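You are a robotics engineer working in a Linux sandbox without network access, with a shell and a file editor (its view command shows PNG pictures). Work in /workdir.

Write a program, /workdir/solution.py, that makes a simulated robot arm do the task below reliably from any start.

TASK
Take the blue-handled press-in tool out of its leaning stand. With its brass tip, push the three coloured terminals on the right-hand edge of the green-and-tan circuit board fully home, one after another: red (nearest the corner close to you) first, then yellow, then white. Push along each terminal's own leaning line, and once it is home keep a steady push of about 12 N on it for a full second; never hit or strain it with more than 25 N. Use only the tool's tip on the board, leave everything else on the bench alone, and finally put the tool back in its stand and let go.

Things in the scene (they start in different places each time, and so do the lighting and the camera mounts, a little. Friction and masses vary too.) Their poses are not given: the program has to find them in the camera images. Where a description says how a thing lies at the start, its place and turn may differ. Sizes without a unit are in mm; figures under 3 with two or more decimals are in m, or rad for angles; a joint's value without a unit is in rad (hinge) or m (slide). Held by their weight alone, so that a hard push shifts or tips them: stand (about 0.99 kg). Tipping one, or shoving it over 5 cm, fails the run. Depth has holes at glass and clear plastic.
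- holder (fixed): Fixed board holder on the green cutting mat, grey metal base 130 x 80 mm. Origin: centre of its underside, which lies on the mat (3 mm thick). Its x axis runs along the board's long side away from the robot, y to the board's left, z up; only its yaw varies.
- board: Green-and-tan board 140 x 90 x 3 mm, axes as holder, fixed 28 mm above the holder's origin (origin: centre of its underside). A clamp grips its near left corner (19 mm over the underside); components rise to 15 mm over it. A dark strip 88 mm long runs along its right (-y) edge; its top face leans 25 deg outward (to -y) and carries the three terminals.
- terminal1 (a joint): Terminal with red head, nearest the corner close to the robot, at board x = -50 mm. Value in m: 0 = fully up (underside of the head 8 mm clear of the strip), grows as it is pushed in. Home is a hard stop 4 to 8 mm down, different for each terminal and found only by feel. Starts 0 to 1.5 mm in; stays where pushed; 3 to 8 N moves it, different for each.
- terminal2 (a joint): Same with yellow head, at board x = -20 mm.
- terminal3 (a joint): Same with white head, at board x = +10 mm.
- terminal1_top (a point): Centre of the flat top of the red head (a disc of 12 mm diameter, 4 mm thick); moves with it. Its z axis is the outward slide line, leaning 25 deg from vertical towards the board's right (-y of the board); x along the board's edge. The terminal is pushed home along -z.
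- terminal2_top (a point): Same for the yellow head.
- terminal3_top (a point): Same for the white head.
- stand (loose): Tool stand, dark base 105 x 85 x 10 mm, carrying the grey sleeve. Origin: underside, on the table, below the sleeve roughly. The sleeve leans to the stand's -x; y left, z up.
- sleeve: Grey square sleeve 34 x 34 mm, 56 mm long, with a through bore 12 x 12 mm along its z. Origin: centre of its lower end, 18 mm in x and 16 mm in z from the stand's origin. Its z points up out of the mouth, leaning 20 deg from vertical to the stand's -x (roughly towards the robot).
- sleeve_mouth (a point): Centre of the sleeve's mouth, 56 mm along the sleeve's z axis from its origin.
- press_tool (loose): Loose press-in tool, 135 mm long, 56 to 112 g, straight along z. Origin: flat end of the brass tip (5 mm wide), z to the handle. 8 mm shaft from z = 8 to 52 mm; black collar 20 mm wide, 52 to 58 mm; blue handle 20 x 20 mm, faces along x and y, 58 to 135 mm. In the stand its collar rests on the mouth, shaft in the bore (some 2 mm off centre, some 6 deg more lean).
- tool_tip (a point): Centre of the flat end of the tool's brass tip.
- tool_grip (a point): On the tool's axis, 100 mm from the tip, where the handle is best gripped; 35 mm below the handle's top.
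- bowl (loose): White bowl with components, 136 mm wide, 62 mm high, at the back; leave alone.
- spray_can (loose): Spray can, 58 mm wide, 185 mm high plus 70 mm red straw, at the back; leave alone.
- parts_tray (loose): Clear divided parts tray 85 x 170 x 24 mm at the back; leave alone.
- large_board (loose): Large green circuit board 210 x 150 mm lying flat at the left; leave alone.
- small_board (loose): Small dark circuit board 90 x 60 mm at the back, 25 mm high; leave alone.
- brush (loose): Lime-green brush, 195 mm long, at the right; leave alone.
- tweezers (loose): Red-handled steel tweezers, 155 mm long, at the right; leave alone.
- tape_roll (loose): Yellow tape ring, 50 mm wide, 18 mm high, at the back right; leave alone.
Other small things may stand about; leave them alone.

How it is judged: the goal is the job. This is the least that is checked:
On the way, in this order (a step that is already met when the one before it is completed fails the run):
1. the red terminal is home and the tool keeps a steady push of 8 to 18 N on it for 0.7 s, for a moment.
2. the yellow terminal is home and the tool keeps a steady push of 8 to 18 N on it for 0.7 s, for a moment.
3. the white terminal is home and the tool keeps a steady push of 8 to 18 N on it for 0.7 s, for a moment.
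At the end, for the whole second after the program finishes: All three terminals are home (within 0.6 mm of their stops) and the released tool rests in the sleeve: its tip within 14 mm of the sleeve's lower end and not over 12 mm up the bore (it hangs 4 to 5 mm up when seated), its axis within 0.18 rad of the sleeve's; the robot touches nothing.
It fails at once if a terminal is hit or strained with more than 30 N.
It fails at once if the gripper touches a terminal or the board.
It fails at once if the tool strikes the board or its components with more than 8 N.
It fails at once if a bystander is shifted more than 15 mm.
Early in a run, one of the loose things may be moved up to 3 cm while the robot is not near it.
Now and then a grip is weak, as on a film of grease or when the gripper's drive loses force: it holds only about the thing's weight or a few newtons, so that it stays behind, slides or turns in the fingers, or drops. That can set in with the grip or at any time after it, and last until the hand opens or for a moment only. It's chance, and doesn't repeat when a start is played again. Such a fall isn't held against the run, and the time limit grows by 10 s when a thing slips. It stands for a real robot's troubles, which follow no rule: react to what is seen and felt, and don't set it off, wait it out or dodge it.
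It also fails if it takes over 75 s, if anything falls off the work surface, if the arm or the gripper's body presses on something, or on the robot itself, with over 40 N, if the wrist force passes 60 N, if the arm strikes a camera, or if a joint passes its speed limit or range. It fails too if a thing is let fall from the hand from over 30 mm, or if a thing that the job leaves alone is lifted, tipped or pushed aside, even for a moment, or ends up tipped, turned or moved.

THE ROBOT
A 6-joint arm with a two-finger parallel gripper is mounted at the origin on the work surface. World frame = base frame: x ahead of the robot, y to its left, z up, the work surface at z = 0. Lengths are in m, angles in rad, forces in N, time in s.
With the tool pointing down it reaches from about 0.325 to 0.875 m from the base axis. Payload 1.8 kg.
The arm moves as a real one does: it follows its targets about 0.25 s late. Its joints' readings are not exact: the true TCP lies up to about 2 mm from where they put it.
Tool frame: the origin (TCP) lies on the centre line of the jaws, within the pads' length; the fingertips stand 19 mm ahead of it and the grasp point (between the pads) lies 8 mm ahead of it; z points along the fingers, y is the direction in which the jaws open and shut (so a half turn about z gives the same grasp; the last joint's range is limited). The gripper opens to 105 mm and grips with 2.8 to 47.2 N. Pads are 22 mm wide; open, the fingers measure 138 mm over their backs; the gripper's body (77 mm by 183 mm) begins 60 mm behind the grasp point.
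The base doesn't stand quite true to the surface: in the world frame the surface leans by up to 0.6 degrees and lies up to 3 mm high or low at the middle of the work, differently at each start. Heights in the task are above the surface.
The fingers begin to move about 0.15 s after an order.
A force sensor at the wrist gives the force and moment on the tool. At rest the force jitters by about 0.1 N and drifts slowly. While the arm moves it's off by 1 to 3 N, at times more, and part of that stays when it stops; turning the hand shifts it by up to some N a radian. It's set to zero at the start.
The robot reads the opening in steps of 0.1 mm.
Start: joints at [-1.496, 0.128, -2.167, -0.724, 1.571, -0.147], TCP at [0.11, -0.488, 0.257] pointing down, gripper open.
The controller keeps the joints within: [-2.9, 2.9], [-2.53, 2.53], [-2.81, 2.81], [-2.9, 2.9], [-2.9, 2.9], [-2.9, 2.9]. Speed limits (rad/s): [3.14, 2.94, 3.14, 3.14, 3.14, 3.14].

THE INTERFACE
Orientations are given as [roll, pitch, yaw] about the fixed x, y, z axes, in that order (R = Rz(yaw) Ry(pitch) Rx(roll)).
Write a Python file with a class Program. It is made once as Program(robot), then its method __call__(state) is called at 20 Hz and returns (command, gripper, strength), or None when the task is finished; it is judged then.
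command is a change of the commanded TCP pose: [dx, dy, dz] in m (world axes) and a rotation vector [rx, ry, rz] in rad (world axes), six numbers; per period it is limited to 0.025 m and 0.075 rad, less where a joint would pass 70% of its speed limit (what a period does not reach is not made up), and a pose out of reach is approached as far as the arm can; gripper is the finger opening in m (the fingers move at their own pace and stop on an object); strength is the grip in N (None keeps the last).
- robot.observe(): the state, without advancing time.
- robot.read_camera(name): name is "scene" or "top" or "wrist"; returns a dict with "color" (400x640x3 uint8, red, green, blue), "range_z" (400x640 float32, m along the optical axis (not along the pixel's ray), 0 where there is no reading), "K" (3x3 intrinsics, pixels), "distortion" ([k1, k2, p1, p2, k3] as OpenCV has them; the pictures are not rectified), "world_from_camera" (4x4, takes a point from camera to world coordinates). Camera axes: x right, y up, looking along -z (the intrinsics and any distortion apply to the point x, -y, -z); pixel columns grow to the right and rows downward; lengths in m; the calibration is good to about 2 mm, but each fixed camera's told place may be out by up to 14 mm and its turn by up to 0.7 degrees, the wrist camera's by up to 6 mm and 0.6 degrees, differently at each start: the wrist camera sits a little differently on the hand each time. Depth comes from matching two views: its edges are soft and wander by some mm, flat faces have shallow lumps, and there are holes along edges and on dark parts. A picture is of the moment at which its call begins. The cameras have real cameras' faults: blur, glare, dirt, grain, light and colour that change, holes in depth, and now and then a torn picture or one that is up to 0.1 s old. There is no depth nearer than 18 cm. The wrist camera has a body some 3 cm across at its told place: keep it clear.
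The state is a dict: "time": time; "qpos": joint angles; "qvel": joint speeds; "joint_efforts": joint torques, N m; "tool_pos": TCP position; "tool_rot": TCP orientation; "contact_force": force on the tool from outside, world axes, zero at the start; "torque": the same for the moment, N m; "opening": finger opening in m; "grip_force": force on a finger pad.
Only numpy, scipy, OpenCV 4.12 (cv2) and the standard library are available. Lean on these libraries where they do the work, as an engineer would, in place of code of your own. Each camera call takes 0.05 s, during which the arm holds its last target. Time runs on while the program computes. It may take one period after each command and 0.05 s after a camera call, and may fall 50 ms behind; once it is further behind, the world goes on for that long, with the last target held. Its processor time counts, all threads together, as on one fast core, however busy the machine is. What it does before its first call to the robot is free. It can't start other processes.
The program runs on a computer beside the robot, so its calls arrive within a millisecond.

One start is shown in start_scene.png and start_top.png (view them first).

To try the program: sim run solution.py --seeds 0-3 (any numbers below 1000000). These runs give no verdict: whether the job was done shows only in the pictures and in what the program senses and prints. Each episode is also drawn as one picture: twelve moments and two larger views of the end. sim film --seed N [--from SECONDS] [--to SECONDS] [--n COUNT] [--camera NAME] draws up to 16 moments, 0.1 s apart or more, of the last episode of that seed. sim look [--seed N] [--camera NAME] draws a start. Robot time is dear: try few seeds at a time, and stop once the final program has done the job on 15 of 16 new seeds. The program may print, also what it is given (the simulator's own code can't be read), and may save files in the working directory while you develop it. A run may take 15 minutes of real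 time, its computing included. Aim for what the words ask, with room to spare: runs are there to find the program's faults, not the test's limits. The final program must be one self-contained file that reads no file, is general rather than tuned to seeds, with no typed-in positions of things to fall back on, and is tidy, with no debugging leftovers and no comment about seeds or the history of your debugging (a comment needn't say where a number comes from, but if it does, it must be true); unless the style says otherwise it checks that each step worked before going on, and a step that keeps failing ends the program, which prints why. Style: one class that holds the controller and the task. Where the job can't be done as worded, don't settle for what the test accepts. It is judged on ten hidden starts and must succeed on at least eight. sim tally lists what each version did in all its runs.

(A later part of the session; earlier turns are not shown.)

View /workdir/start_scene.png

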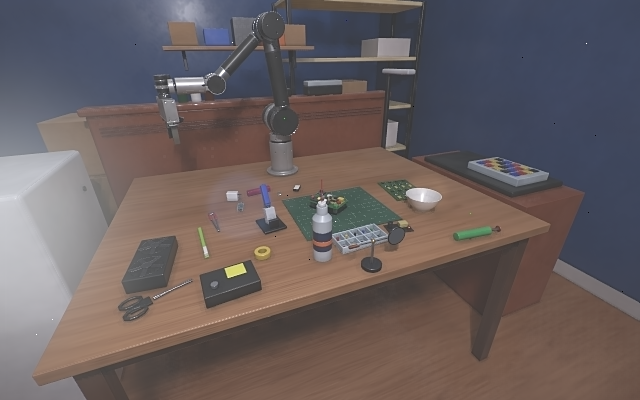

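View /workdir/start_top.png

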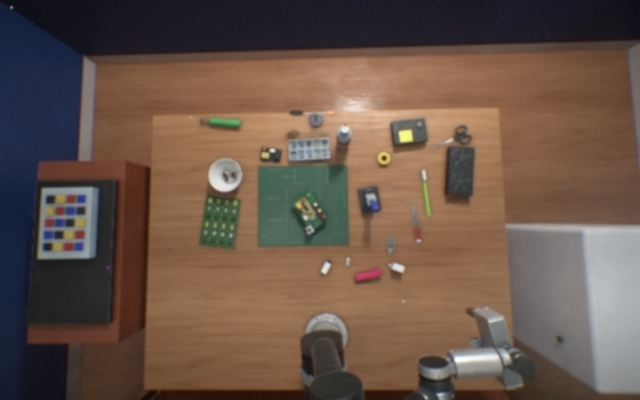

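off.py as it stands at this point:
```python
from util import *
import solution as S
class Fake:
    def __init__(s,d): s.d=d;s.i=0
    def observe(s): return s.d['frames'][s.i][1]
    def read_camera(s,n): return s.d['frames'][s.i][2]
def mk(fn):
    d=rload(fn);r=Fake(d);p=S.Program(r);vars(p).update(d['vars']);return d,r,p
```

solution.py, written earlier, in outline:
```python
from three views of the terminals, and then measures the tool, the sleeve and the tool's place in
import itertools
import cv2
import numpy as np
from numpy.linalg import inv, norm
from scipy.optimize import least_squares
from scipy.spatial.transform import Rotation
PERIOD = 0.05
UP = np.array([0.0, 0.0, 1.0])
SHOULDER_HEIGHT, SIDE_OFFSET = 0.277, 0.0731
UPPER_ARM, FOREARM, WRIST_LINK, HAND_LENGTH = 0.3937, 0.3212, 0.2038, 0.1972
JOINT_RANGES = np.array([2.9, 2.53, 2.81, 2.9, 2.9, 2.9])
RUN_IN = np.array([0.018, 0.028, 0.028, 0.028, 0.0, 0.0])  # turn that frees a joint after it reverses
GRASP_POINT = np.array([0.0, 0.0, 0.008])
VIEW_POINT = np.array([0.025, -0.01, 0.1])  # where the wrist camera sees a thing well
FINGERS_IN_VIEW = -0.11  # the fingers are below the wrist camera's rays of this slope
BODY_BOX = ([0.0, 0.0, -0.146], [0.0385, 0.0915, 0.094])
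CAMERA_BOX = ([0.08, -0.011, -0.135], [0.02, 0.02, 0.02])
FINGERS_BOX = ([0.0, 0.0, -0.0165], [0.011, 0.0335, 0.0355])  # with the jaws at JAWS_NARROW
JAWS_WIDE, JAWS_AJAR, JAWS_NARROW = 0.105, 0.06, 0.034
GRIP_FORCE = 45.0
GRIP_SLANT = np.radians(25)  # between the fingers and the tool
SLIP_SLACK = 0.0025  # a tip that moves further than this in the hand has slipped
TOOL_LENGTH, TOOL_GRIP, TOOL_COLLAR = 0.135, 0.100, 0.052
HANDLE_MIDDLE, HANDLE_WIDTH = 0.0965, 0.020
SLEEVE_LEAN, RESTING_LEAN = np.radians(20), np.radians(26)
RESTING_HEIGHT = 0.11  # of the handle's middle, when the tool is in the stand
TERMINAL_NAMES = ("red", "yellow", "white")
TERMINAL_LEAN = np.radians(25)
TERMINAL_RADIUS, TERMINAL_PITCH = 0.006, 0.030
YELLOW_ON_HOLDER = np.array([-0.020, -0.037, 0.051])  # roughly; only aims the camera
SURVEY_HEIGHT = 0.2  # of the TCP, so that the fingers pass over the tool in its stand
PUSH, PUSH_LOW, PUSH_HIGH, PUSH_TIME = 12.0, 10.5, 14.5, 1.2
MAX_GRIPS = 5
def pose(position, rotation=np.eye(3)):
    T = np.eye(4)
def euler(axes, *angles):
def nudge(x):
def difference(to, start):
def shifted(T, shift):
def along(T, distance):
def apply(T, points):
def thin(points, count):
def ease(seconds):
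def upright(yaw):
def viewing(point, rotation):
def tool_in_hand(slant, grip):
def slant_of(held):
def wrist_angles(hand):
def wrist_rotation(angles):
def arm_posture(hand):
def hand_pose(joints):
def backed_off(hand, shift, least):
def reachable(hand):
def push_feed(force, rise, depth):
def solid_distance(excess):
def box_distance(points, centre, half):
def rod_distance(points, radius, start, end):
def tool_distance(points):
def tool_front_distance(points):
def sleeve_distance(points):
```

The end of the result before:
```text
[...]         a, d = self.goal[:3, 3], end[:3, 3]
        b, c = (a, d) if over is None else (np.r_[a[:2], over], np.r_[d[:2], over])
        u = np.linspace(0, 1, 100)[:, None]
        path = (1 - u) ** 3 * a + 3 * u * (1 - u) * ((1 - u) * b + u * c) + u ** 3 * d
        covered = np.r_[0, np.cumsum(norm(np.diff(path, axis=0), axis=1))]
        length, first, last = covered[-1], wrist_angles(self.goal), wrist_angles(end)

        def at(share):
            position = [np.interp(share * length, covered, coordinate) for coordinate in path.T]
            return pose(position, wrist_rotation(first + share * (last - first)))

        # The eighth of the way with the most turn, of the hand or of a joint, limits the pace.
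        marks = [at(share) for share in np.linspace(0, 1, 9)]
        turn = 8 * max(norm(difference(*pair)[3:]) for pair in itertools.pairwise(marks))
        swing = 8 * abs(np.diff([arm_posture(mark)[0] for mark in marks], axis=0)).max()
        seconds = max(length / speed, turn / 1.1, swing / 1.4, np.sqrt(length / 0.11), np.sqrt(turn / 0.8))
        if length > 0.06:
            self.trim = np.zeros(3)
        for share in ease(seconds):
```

```bash
cd /workdir; sim run solution.py --seeds 204-207 | tee fin2.txt; sim film --seed 201 --from 17 --to 52 --n 16 --camera wrist; cp pics/$(ls -t pics | grep part | head -1) w.png
```

View /workdir/w.png

View /workdir/pics/film_37_200.png

```text
seed 204: ran (52.63 s, 0.07 s of it while the program computed)
  peaks (forces smoothed over 0.04 s; joint_speed as a share of its limit): {'wrist_N': 12.22, 'joint_speed': 0.36}
  printed:
     23.7 s  red terminal: home 5.7 mm down, held at 12.2 N
     32.7 s  yellow terminal: home 4.3 mm down, held at 12.9 N
     40.5 s  white terminal: home 7.1 mm down, held at 11.7 N
     51.3 s  done: all three terminals pressed, tool seated in its stand
seed 205: ran (49.57 s, 0.12 s of it while the program computed)
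  peaks (forces smoothed over 0.04 s; joint_speed as a share of its limit): {'wrist_N': 11.41, 'joint_speed': 0.39}
  printed:
     22.3 s  red terminal: home 5.1 mm down, held at 11.6 N
     31.0 s  yellow terminal: home 3.0 mm down, held at 11.7 N
     38.1 s  white terminal: home 5.5 mm down, held at 11.6 N
     48.2 s  done: all three terminals pressed, tool seated in its stand
seed 206: ran (49.7 s)
  peaks (forces smoothed over 0.04 s; joint_speed as a share of its limit): {'wrist_N': 12.5, 'joint_speed': 0.38}
  printed:
     22.6 s  red terminal: home 4.3 mm down, held at 11.6 N
     31.1 s  yellow terminal: home 4.4 mm down, held at 12.9 N
     38.4 s  white terminal: home 5.7 mm down, held at 11.6 N
     48.4 s  done: all three terminals pressed, tool seated in its stand
seed 207: ran (53.45 s)
  peaks (forces smoothed over 0.04 s; joint_speed as a share of its limit): {'wrist_N': 12.23, 'joint_speed': 0.38}
  printed:
     25.4 s  red terminal: home 4.6 mm down, held at 12.6 N
     33.7 s  yellow terminal: home 3.7 mm down, held at 11.0 N
     41.1 s  white terminal: home 6.8 mm down, held at 11.6 N
     52.1 s  done: all three terminals pressed, tool seated in its stand
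seed 204 drawn, picture: /workdir/pics/film_41_204.png
seed 205 drawn, picture: /workdir/pics/film_41_205.png
seed 206 drawn, picture: /workdir/pics/film_41_206.png
seed 207 drawn, picture: /workdir/pics/film_41_207.png
4 run
picture: /workdir/pics/part_3_201.png
```

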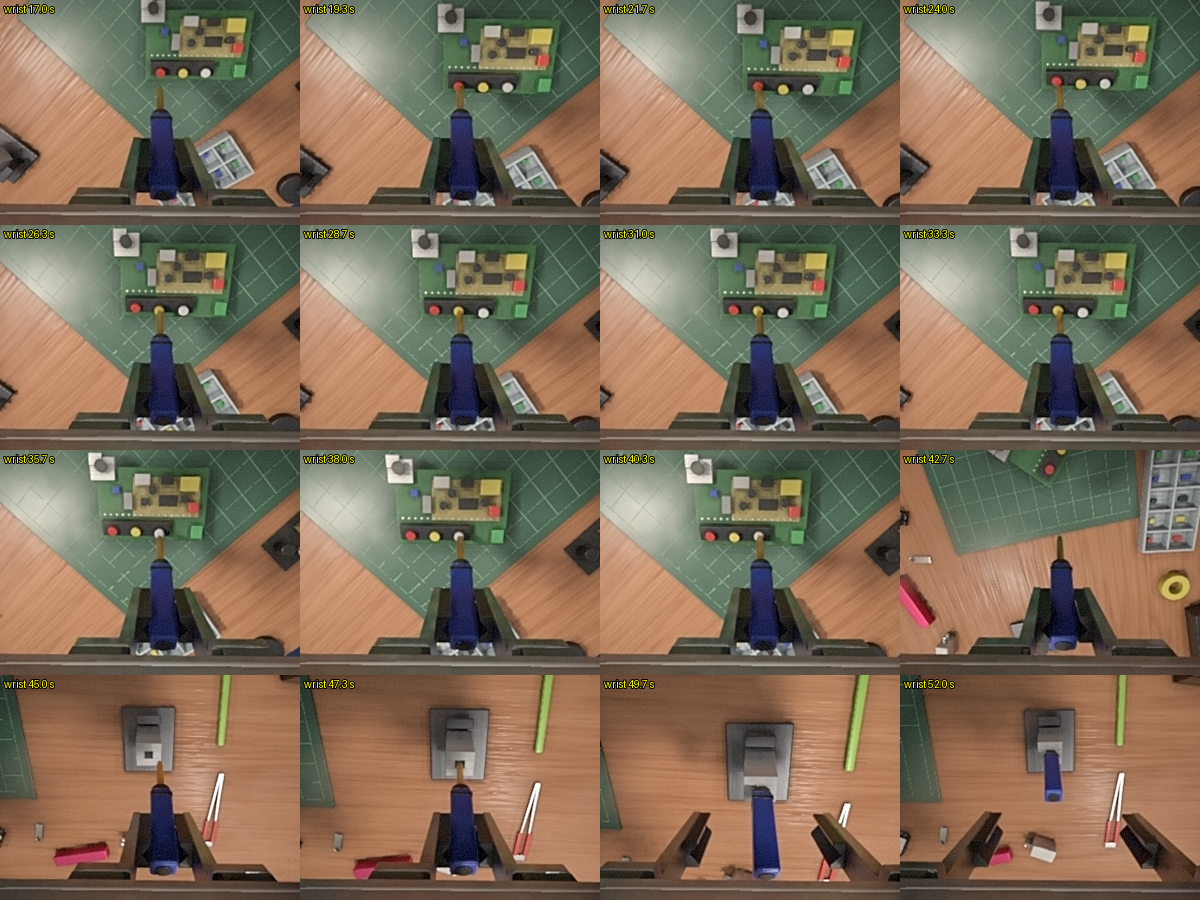

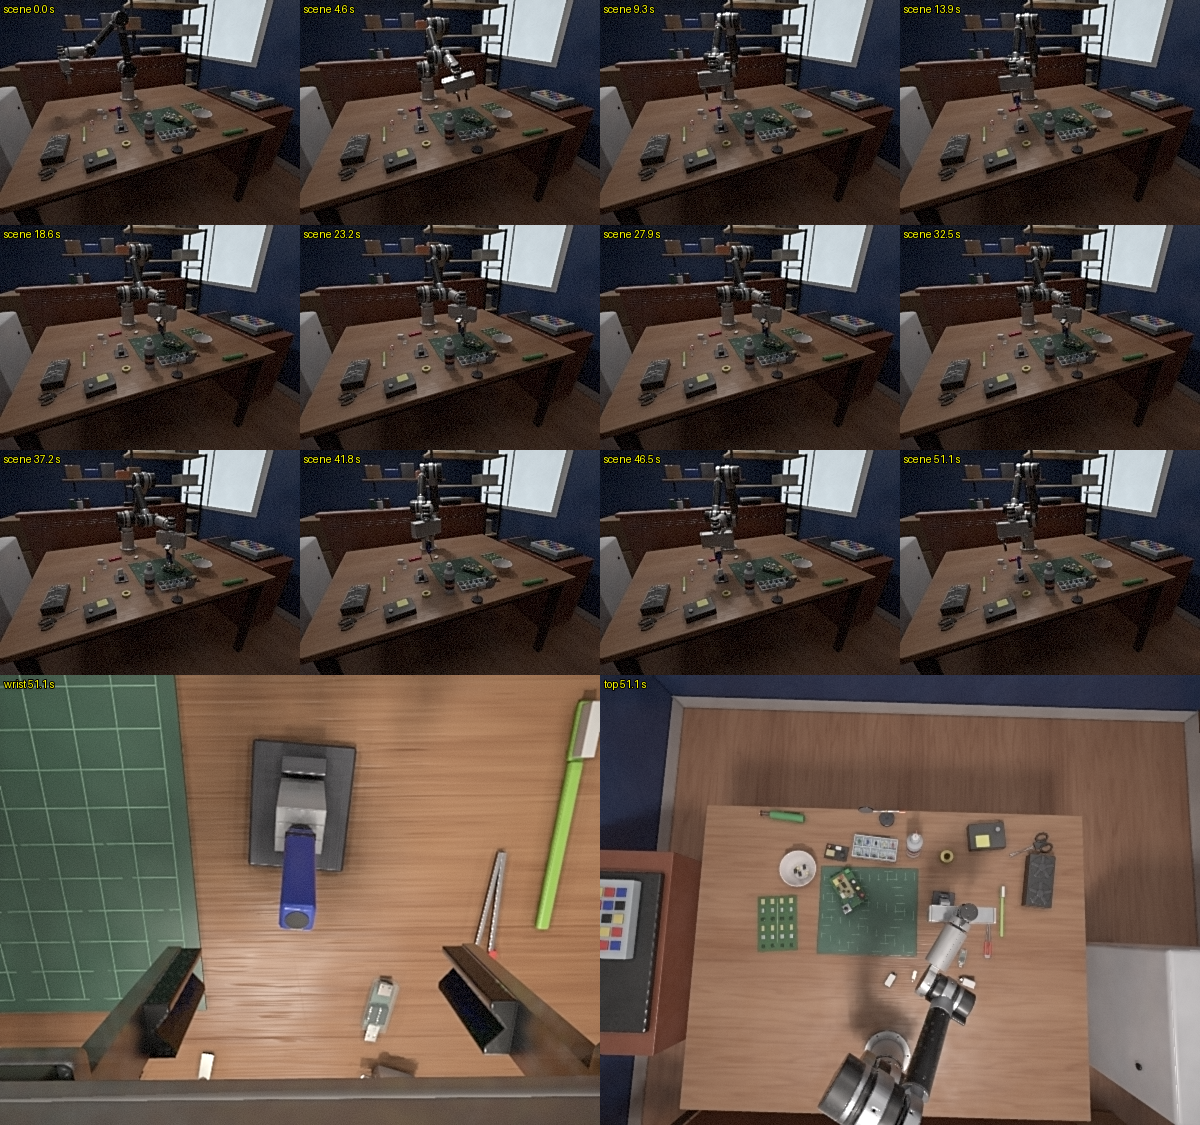

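```bash
cd /workdir; cat > can.py <<'E'
from off import *
from solution import *
cans=[];B=[];M=[]
for fn in sorted(glob.glob('old/r_*.pkl')+glob.glob('data/r_*.pkl')):
    v=pickle.load(open(fn,'rb'))['vars']
    if not isinstance(v['terminals'],list): continue
    c=v['clutter'];cans.append(np.median(c[c[:,2]>.22],0)[:2]);T=v['terminals'][1];y=np.arctan2(T[1,0],T[0,0])-np.pi/2
    B.append(np.r_[(T[:3,3]-euler('z',y)@YELLOW_ON_HOLDER)[:2],y]);M.append(v['mouth'][:2,3])
cans,B,M=map(np.array,(cans,B,M))
for n,a in (('can',cans),('board',B),('mouth',M)): print(n,a.min(0),a.mean(0),a.max(0))
d=rload(fn,False);p=S.Program(Fake(d));held=tool_in_hand(GRIP_SLANT,.1)
def path(b,m):
    H=pose([b[0],b[1],0],euler('z',b[2]));out=[];mid=apply(H,YELLOW_ON_HOLDER);p.goal=p.hand()
    def go(tag,T,**k):
        for i,_ in enumerate(p.move(T,**k)):
            if i%3==0: out.append((tag,p.goal))
        out.append((tag,T))
    lean=Rotation.from_rotvec(TERMINAL_LEAN*H[:3,0]).as_matrix()
    for i,t in enumerate(np.radians([-90,-45,0,45])):
        R=upright(b[2]+t);v=viewing(mid,lean@R if i%2 else R);go('survey%d'%i,along(v,(.2-v[2,3])/v[2,2]))
    mouth=pose([*m,.068],euler('y',-SLEEVE_LEAN));p.goal=along(mouth,.02)@inv(held)
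    T=[pose(mid+k*.03*H[:3,0],euler('yz',-TERMINAL_LEAN,b[2]+np.pi/2)) for k in (-1,1)]
    h=along(T[0],.04)@inv(held);go('carry',h,over=h[2,3]+.035)
    for t in T:
        for z in (.021,-.007): out.append(('press',along(t,z)@inv(held)))
    p.goal=along(T[1],.009)@inv(held);h=along(mouth,.035)@inv(held);go('back',h,over=h[2,3]+.02)
    return out
rng=np.random.default_rng(0);res=[]
for k in range(150):
    b=rng.uniform([.48,-.03,-.2],[.65,.22,1.0]);m=rng.uniform([.39,-.37],[.63,-.17]);P=path(b,m)
    for c in rng.uniform(cans.min(0)-.005,cans.max(0)+.005,(4,2)):
        pts=np.array([[*c,z] for z in np.linspace(.18,.258,6)])
        res.append(min((min(box_distance(apply(inv(T),pts),*bx).min() for bx in (BODY_BOX,CAMERA_BOX)),tag) for tag,T in P)+(b,c))
res.sort(key=lambda r:r[0]);print(len(res))
for r in res[:14]: print('%.3f'%r[0],*r[1:])
E
python3 can.py
```

View /workdir/pics/film_37_201.png

```text
can [ 0.276  -0.9025] [ 0.3362 -0.8222] [ 0.7907 -0.1058]
board [ 0.4645 -0.0093 -0.1237] [0.5254 0.1033 0.493 ] [0.6044 0.2143 1.0682]
mouth [ 0.4002 -0.3659] [ 0.516  -0.2572] [ 0.6213 -0.1702]
600
-0.038 press [0.5942 0.0199 0.9305] [ 0.5964 -0.1047]
-0.026 survey3 [ 0.5303  0.1136 -0.0284] [ 0.5252 -0.1012]
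-0.020 survey3 [ 0.6489 -0.0205 -0.0623] [ 0.6341 -0.1791]
-0.020 carry [0.5893 0.0374 0.647 ] [ 0.5665 -0.1201]
-0.019 survey1 [ 0.6445 -0.0263  0.8364] [ 0.6917 -0.1625]
-0.019 survey1 [0.5445 0.0517 0.4845] [ 0.5174 -0.1071]
-0.018 survey1 [0.5104 0.015  0.9448] [ 0.5486 -0.1357]
-0.018 carry [ 0.5553 -0.0161  0.1843] [ 0.5955 -0.2531]
-0.018 carry [0.5605 0.1538 0.387 ] [ 0.4014 -0.3922]
-0.017 carry [0.6356 0.0086 0.0064] [ 0.5647 -0.2881]
-0.017 carry [ 0.6242  0.1201 -0.0228] [ 0.4499 -0.2422]
-0.016 carry [0.6452 0.1944 0.9528] [ 0.5017 -0.2835]
-0.016 carry [0.5796 0.1085 0.7717] [ 0.4877 -0.2475]
-0.016 carry [ 0.5368  0.1705 -0.0501] [ 0.4445 -0.2258]
```

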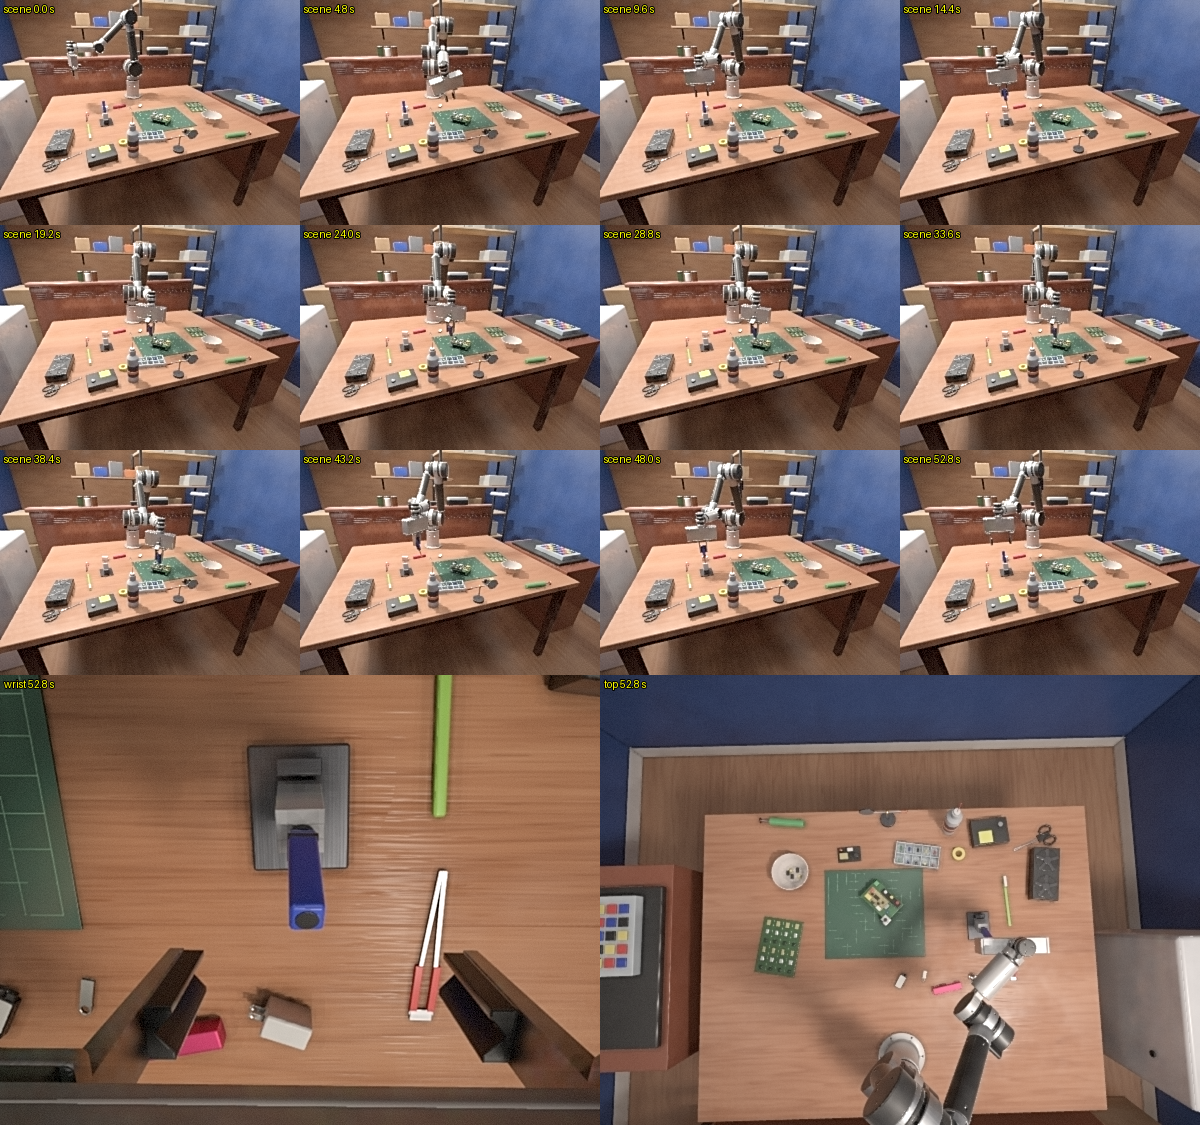

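```bash
cd /workdir && md5sum solution.py && sim run solution.py --seeds 208-211 2>&1 | tee fin3.txt
```

```text
af0689783fbd1b0c08c6785ae854015b  solution.py
seed 208: ran (51.4 s)
  peaks (forces smoothed over 0.04 s; joint_speed as a share of its limit): {'wrist_N': 11.65, 'joint_speed': 0.35}
  printed:
     23.1 s  red terminal: home 5.2 mm down, held at 11.3 N
     32.0 s  yellow terminal: home 4.0 mm down, held at 12.3 N
     39.4 s  white terminal: home 5.5 mm down, held at 11.6 N
     50.0 s  done: all three terminals pressed, tool seated in its stand
seed 209: ran (54.75 s, 0.05 s of it while the program computed)
  peaks (forces smoothed over 0.04 s; joint_speed as a share of its limit): {'wrist_N': 12.78, 'joint_speed': 0.39}
  printed:
     12.8 s  the grip has lost its force
     29.8 s  red terminal: home 4.9 mm down, held at 12.1 N
     36.5 s  yellow terminal: home 3.2 mm down, held at 12.9 N
     43.1 s  white terminal: home 4.8 mm down, held at 13.0 N
     53.4 s  done: all three terminals pressed, tool seated in its stand
seed 210: ran (51.65 s)
  peaks (forces smoothed over 0.04 s; joint_speed as a share of its limit): {'wrist_N': 12.43, 'joint_speed': 0.34}
  printed:
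     22.8 s  red terminal: home 4.0 mm down, held at 10.8 N
     30.8 s  yellow terminal: home 3.2 mm down, held at 10.9 N
     39.6 s  white terminal: home 6.4 mm down, held at 13.0 N
     50.3 s  done: all three terminals pressed, tool seated in its stand
seed 211: ran (48.15 s)
  peaks (forces smoothed over 0.04 s; joint_speed as a share of its limit): {'wrist_N': 11.97, 'joint_speed': 0.4}
  printed:
     21.4 s  red terminal: home 5.0 mm down, held at 11.8 N
     29.7 s  yellow terminal: home 3.6 mm down, held at 11.7 N
     36.7 s  white terminal: home 6.6 mm down, held at 12.2 N
     46.8 s  done: all three terminals pressed, tool seated in its stand
seed 208 drawn, picture: /workdir/pics/film_45_208.png
seed 209 drawn, picture: /workdir/pics/film_45_209.png
seed 210 drawn, picture: /workdir/pics/film_45_210.png
seed 211 drawn, picture: /workdir/pics/film_45_211.png
4 run
```

View /workdir/pics/film_45_209.png

View /workdir/pics/film_45_210.png

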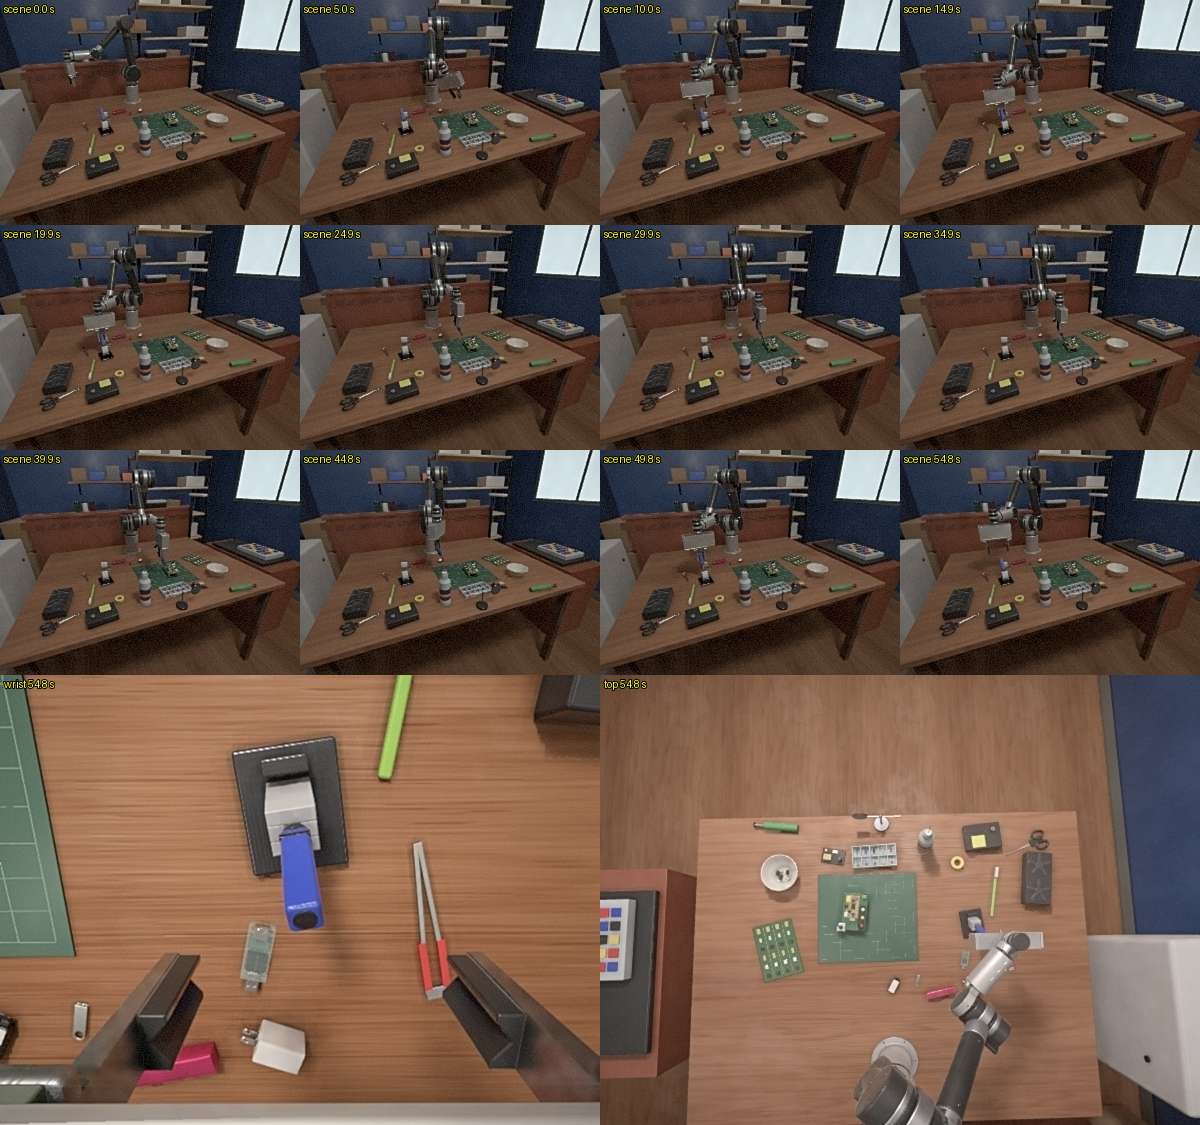

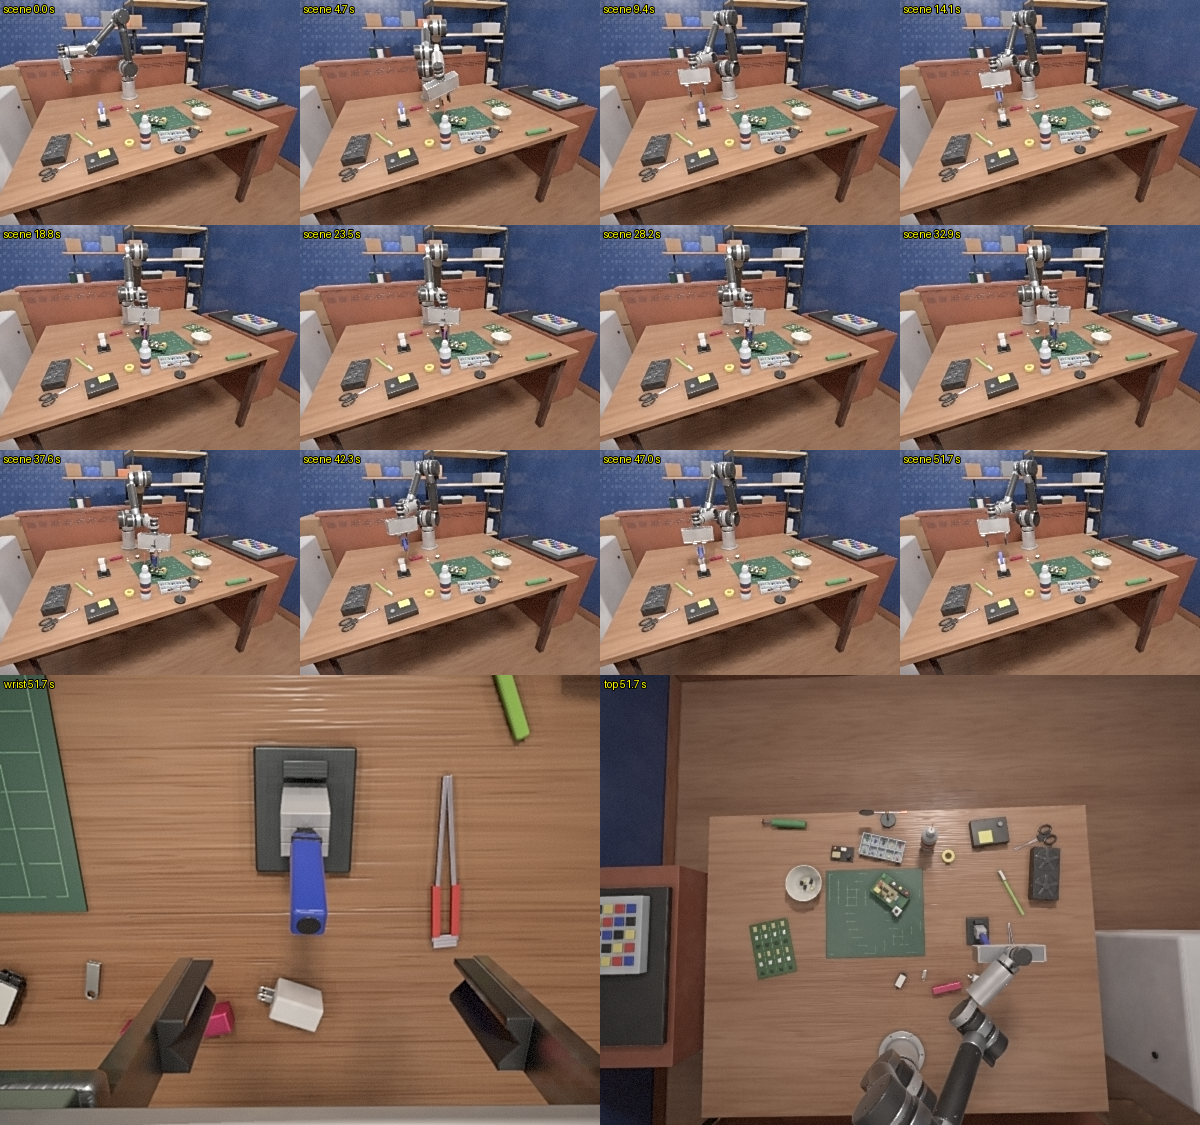

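```bash
cd /workdir && sim film --seed 210 --from 0 --to 51 --n 9 --camera top; sim run solution.py --seeds 212-215 2>&1 | tee fin4.txt; sim tally
```

```text
picture: /workdir/pics/part_4_210.png
seed 212: ran (71.28 s, 0.08 s of it while the program computed)
  peaks (forces smoothed over 0.04 s; joint_speed as a share of its limit): {'wrist_N': 12.27, 'joint_speed': 0.36}
  printed:
     22.5 s  red terminal: home 4.9 mm down, held at 11.4 N
     24.9 s  the grip has lost its force
     25.1 s  yellow terminal: the tool slipped
     50.9 s  yellow terminal: home 3.7 mm down, held at 12.6 N
     59.5 s  white terminal: home 6.6 mm down, held at 12.5 N
     69.8 s  done: all three terminals pressed, tool seated in its stand
seed 213: ran (50.65 s)
  peaks (forces smoothed over 0.04 s; joint_speed as a share of its limit): {'wrist_N': 11.19, 'joint_speed': 0.38}
  printed:
     22.3 s  red terminal: home 4.6 mm down, held at 11.6 N
     30.9 s  yellow terminal: home 3.5 mm down, held at 11.5 N
     38.9 s  white terminal: home 6.3 mm down, held at 11.7 N
     49.3 s  done: all three terminals pressed, tool seated in its stand
seed 214: ran (57.8 s)
  peaks (forces smoothed over 0.04 s; joint_speed as a share of its limit): {'wrist_N': 12.37, 'joint_speed': 0.38}
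  printed:
     11.1 s  the grip has lost its force
     29.4 s  red terminal: home 4.6 mm down, held at 12.3 N
     38.0 s  yellow terminal: home 3.8 mm down, held at 12.6 N
     45.5 s  white terminal: home 6.6 mm down, held at 11.6 N
     56.5 s  done: all three terminals pressed, tool seated in its stand
seed 215: ran (52.7 s)
  peaks (forces smoothed over 0.04 s; joint_speed as a share of its limit): {'wrist_N': 11.84, 'joint_speed': 0.37}
  printed:
     22.6 s  red terminal: home 5.4 mm down, held at 11.2 N
     31.6 s  yellow terminal: home 4.0 mm down, held at 12.0 N
     41.0 s  white terminal: home 5.8 mm down, held at 11.6 N
     51.4 s  done: all three terminals pressed, tool seated in its stand
seed 212 drawn, picture: /workdir/pics/film_49_212.png
seed 213 drawn, picture: /workdir/pics/film_49_213.png
seed 214 drawn, picture: /workdir/pics/film_49_214.png
seed 215 drawn, picture: /workdir/pics/film_49_215.png
4 run
versions 1-4: 10 runs
version 5, dev.py: 2 runs, on seeds 4-5; peak wrist force 16 N, highest fall 94 mm, largest shift of a thing to be left alone 0 mm
version 6, dev.py: 2 runs, on seeds 6-7; peak wrist force 15 N, highest fall 0 mm, largest shift of a thing to be left alone 0 mm
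version 7, dev.py: 1 runs, on seeds 8; peak wrist force 14 N, highest fall 1 mm, largest shift of a thing to be left alone 0 mm
version 8, dev.py: 2 runs, on seeds 9-10; peak wrist force 14 N, highest fall 70 mm, largest shift of a thing to be left alone 0 mm
version 9, dev.py: 2 runs, on seeds 11-12; peak wrist force 22 N, highest fall 82 mm, largest shift of a thing to be left alone 16 mm
version 10, dev.py: 1 runs, on seeds 13; peak wrist force 14 N, highest fall 0 mm, largest shift of a thing to be left alone 0 mm
version 11, dev.py: 1 runs, on seeds 14; peak wrist force 17 N, highest fall 1 mm, largest shift of a thing to be left alone 0 mm
version 12, dev.py: 4 runs, on seeds 13-16; peak wrist force 15 N, highest fall 0 mm, largest shift of a thing to be left alone 0 mm
version 13, solution.py: 4 runs, on seeds 100-103; peak wrist force 18 N, highest fall 0 mm, largest shift of a thing to be left alone 0 mm
version 14, dev.py: 1 runs, on seeds 100; peak wrist force 14 N, highest fall 0 mm, largest shift of a thing to be left alone 0 mm
version 15, dev.py: 3 runs, on seeds 100-102; peak wrist force 14 N, highest fall 0 mm, largest shift of a thing to be left alone 0 mm
version 16, solution.py as it stands: 16 runs, on seeds 200-215; peak wrist force 13 N, highest fall 0 mm, largest shift of a thing to be left alone 0 mm
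```

View /workdir/pics/part_4_210.png

```bash
cd /workdir && python3 -c "
import cv2,glob,numpy as np
ims=[]
for s in range(200,216):
    f=sorted(glob.glob(f'pics/film_*_{s}.png'))[-1]
    im=cv2.imread(f)[675:,:600]
    im=cv2.resize(im,(400,300),interpolation=cv2.INTER_AREA)
    cv2.putText(im,str(s),(340,20),0,.6,(0,255,255),2)
    ims.append(im)
cv2.imwrite('ends.png',np.vstack([np.hstack(ims[i:i+4]) for i in range(0,16,4)]))
"; sim film --seed 212 --from 21 --to 60 --n 16 --camera wrist; md5sum solution.py; cat fin1.txt fin2.txt | grep -E 'ran|held'
```

View /workdir/ends.png

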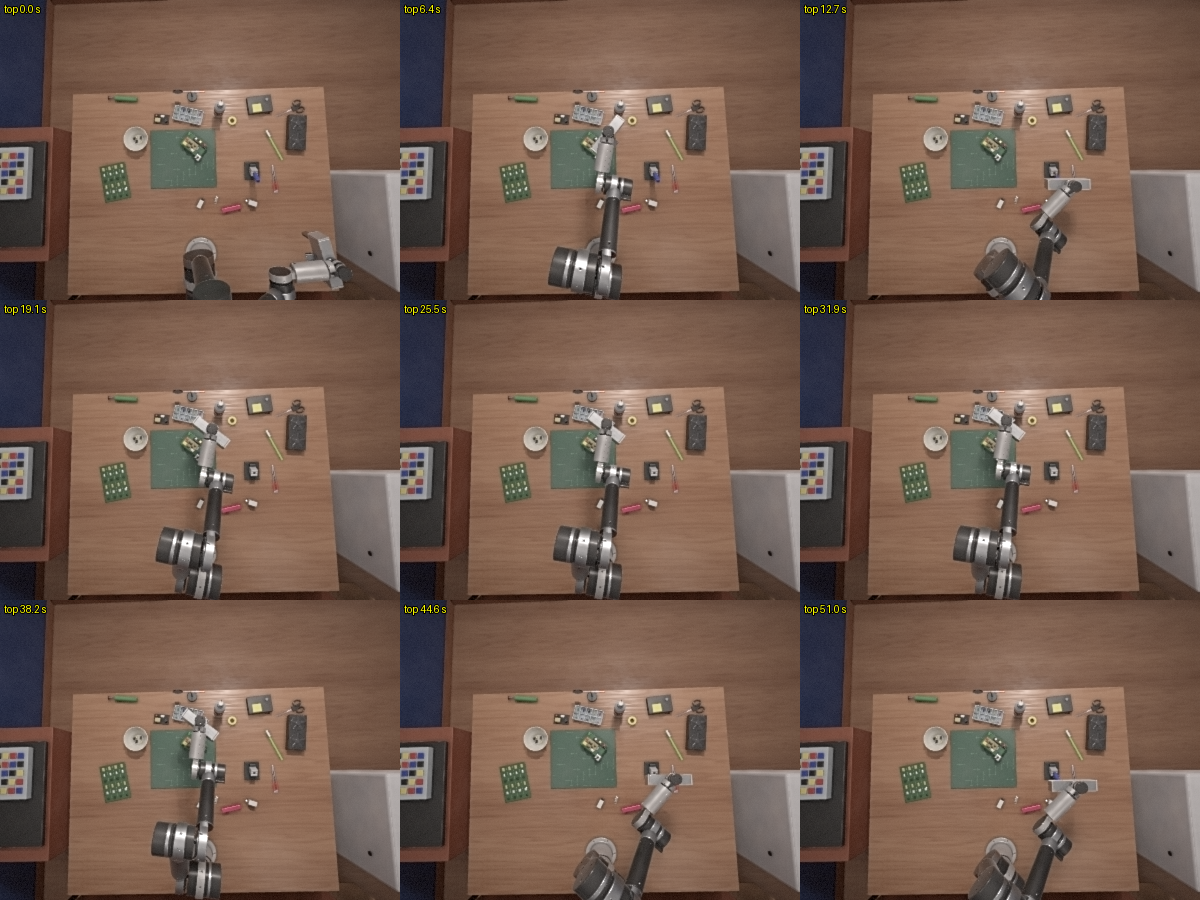

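```text
picture: /workdir/pics/part_5_212.png
af0689783fbd1b0c08c6785ae854015b  solution.py
seed 200: ran (51.05 s)
     23.4 s  red terminal: home 5.0 mm down, held at 11.5 N
     32.1 s  yellow terminal: home 2.5 mm down, held at 12.6 N
     39.5 s  white terminal: home 5.5 mm down, held at 11.7 N
seed 201: ran (52.75 s)
     23.1 s  red terminal: home 5.8 mm down, held at 11.6 N
     33.2 s  yellow terminal: home 4.7 mm down, held at 12.3 N
     40.9 s  white terminal: home 6.2 mm down, held at 11.5 N
seed 202: ran (52.01 s, 0.06 s of it while the program computed)
     23.4 s  red terminal: home 4.0 mm down, held at 11.2 N
     31.8 s  yellow terminal: home 3.3 mm down, held at 10.7 N
     40.5 s  white terminal: home 5.8 mm down, held at 12.5 N
seed 203: ran (49.71 s, 0.06 s of it while the program computed)
     21.9 s  red terminal: home 4.1 mm down, held at 13.0 N
     30.0 s  yellow terminal: home 3.1 mm down, held at 11.6 N
     37.8 s  white terminal: home 6.8 mm down, held at 10.9 N
seed 204: ran (52.63 s, 0.07 s of it while the program computed)
     23.7 s  red terminal: home 5.7 mm down, held at 12.2 N
     32.7 s  yellow terminal: home 4.3 mm down, held at 12.9 N
     40.5 s  white terminal: home 7.1 mm down, held at 11.7 N
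seed 205: ran (49.57 s, 0.12 s of it while the program computed)
     22.3 s  red terminal: home 5.1 mm down, held at 11.6 N
     31.0 s  yellow terminal: home 3.0 mm down, held at 11.7 N
     38.1 s  white terminal: home 5.5 mm down, held at 11.6 N
seed 206: ran (49.7 s)
     22.6 s  red terminal: home 4.3 mm down, held at 11.6 N
     31.1 s  yellow terminal: home 4.4 mm down, held at 12.9 N
     38.4 s  white terminal: home 5.7 mm down, held at 11.6 N
seed 207: ran (53.45 s)
     25.4 s  red terminal: home 4.6 mm down, held at 12.6 N
     33.7 s  yellow terminal: home 3.7 mm down, held at 11.0 N
     41.1 s  white terminal: home 6.8 mm down, held at 11.6 N
```

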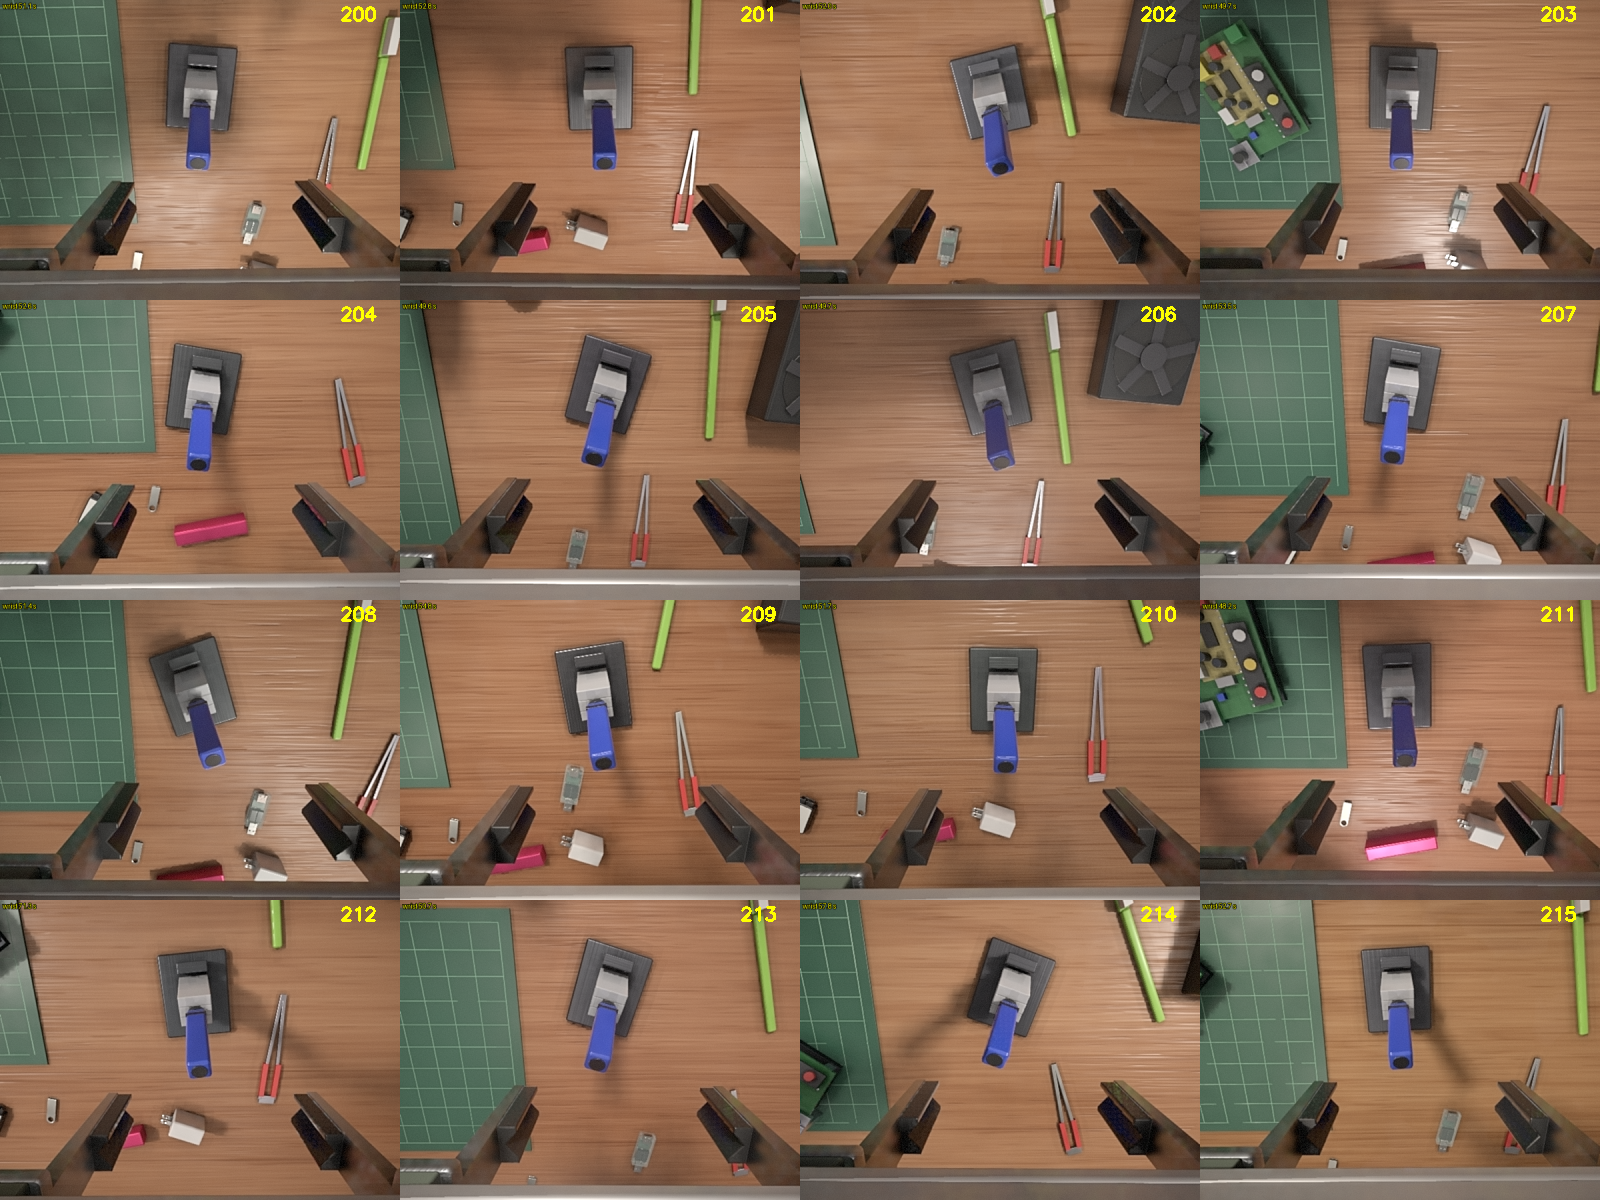

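View /workdir/pics/part_5_212.png

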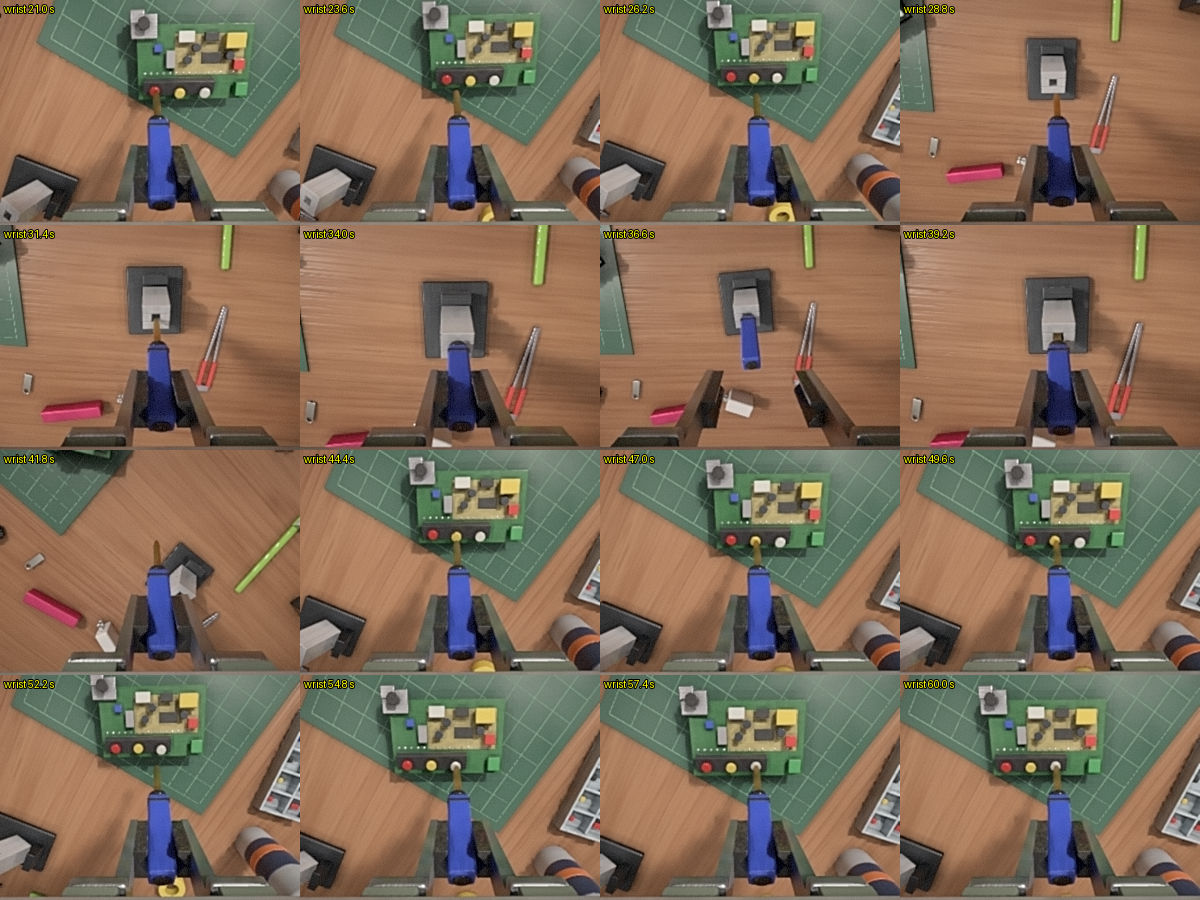

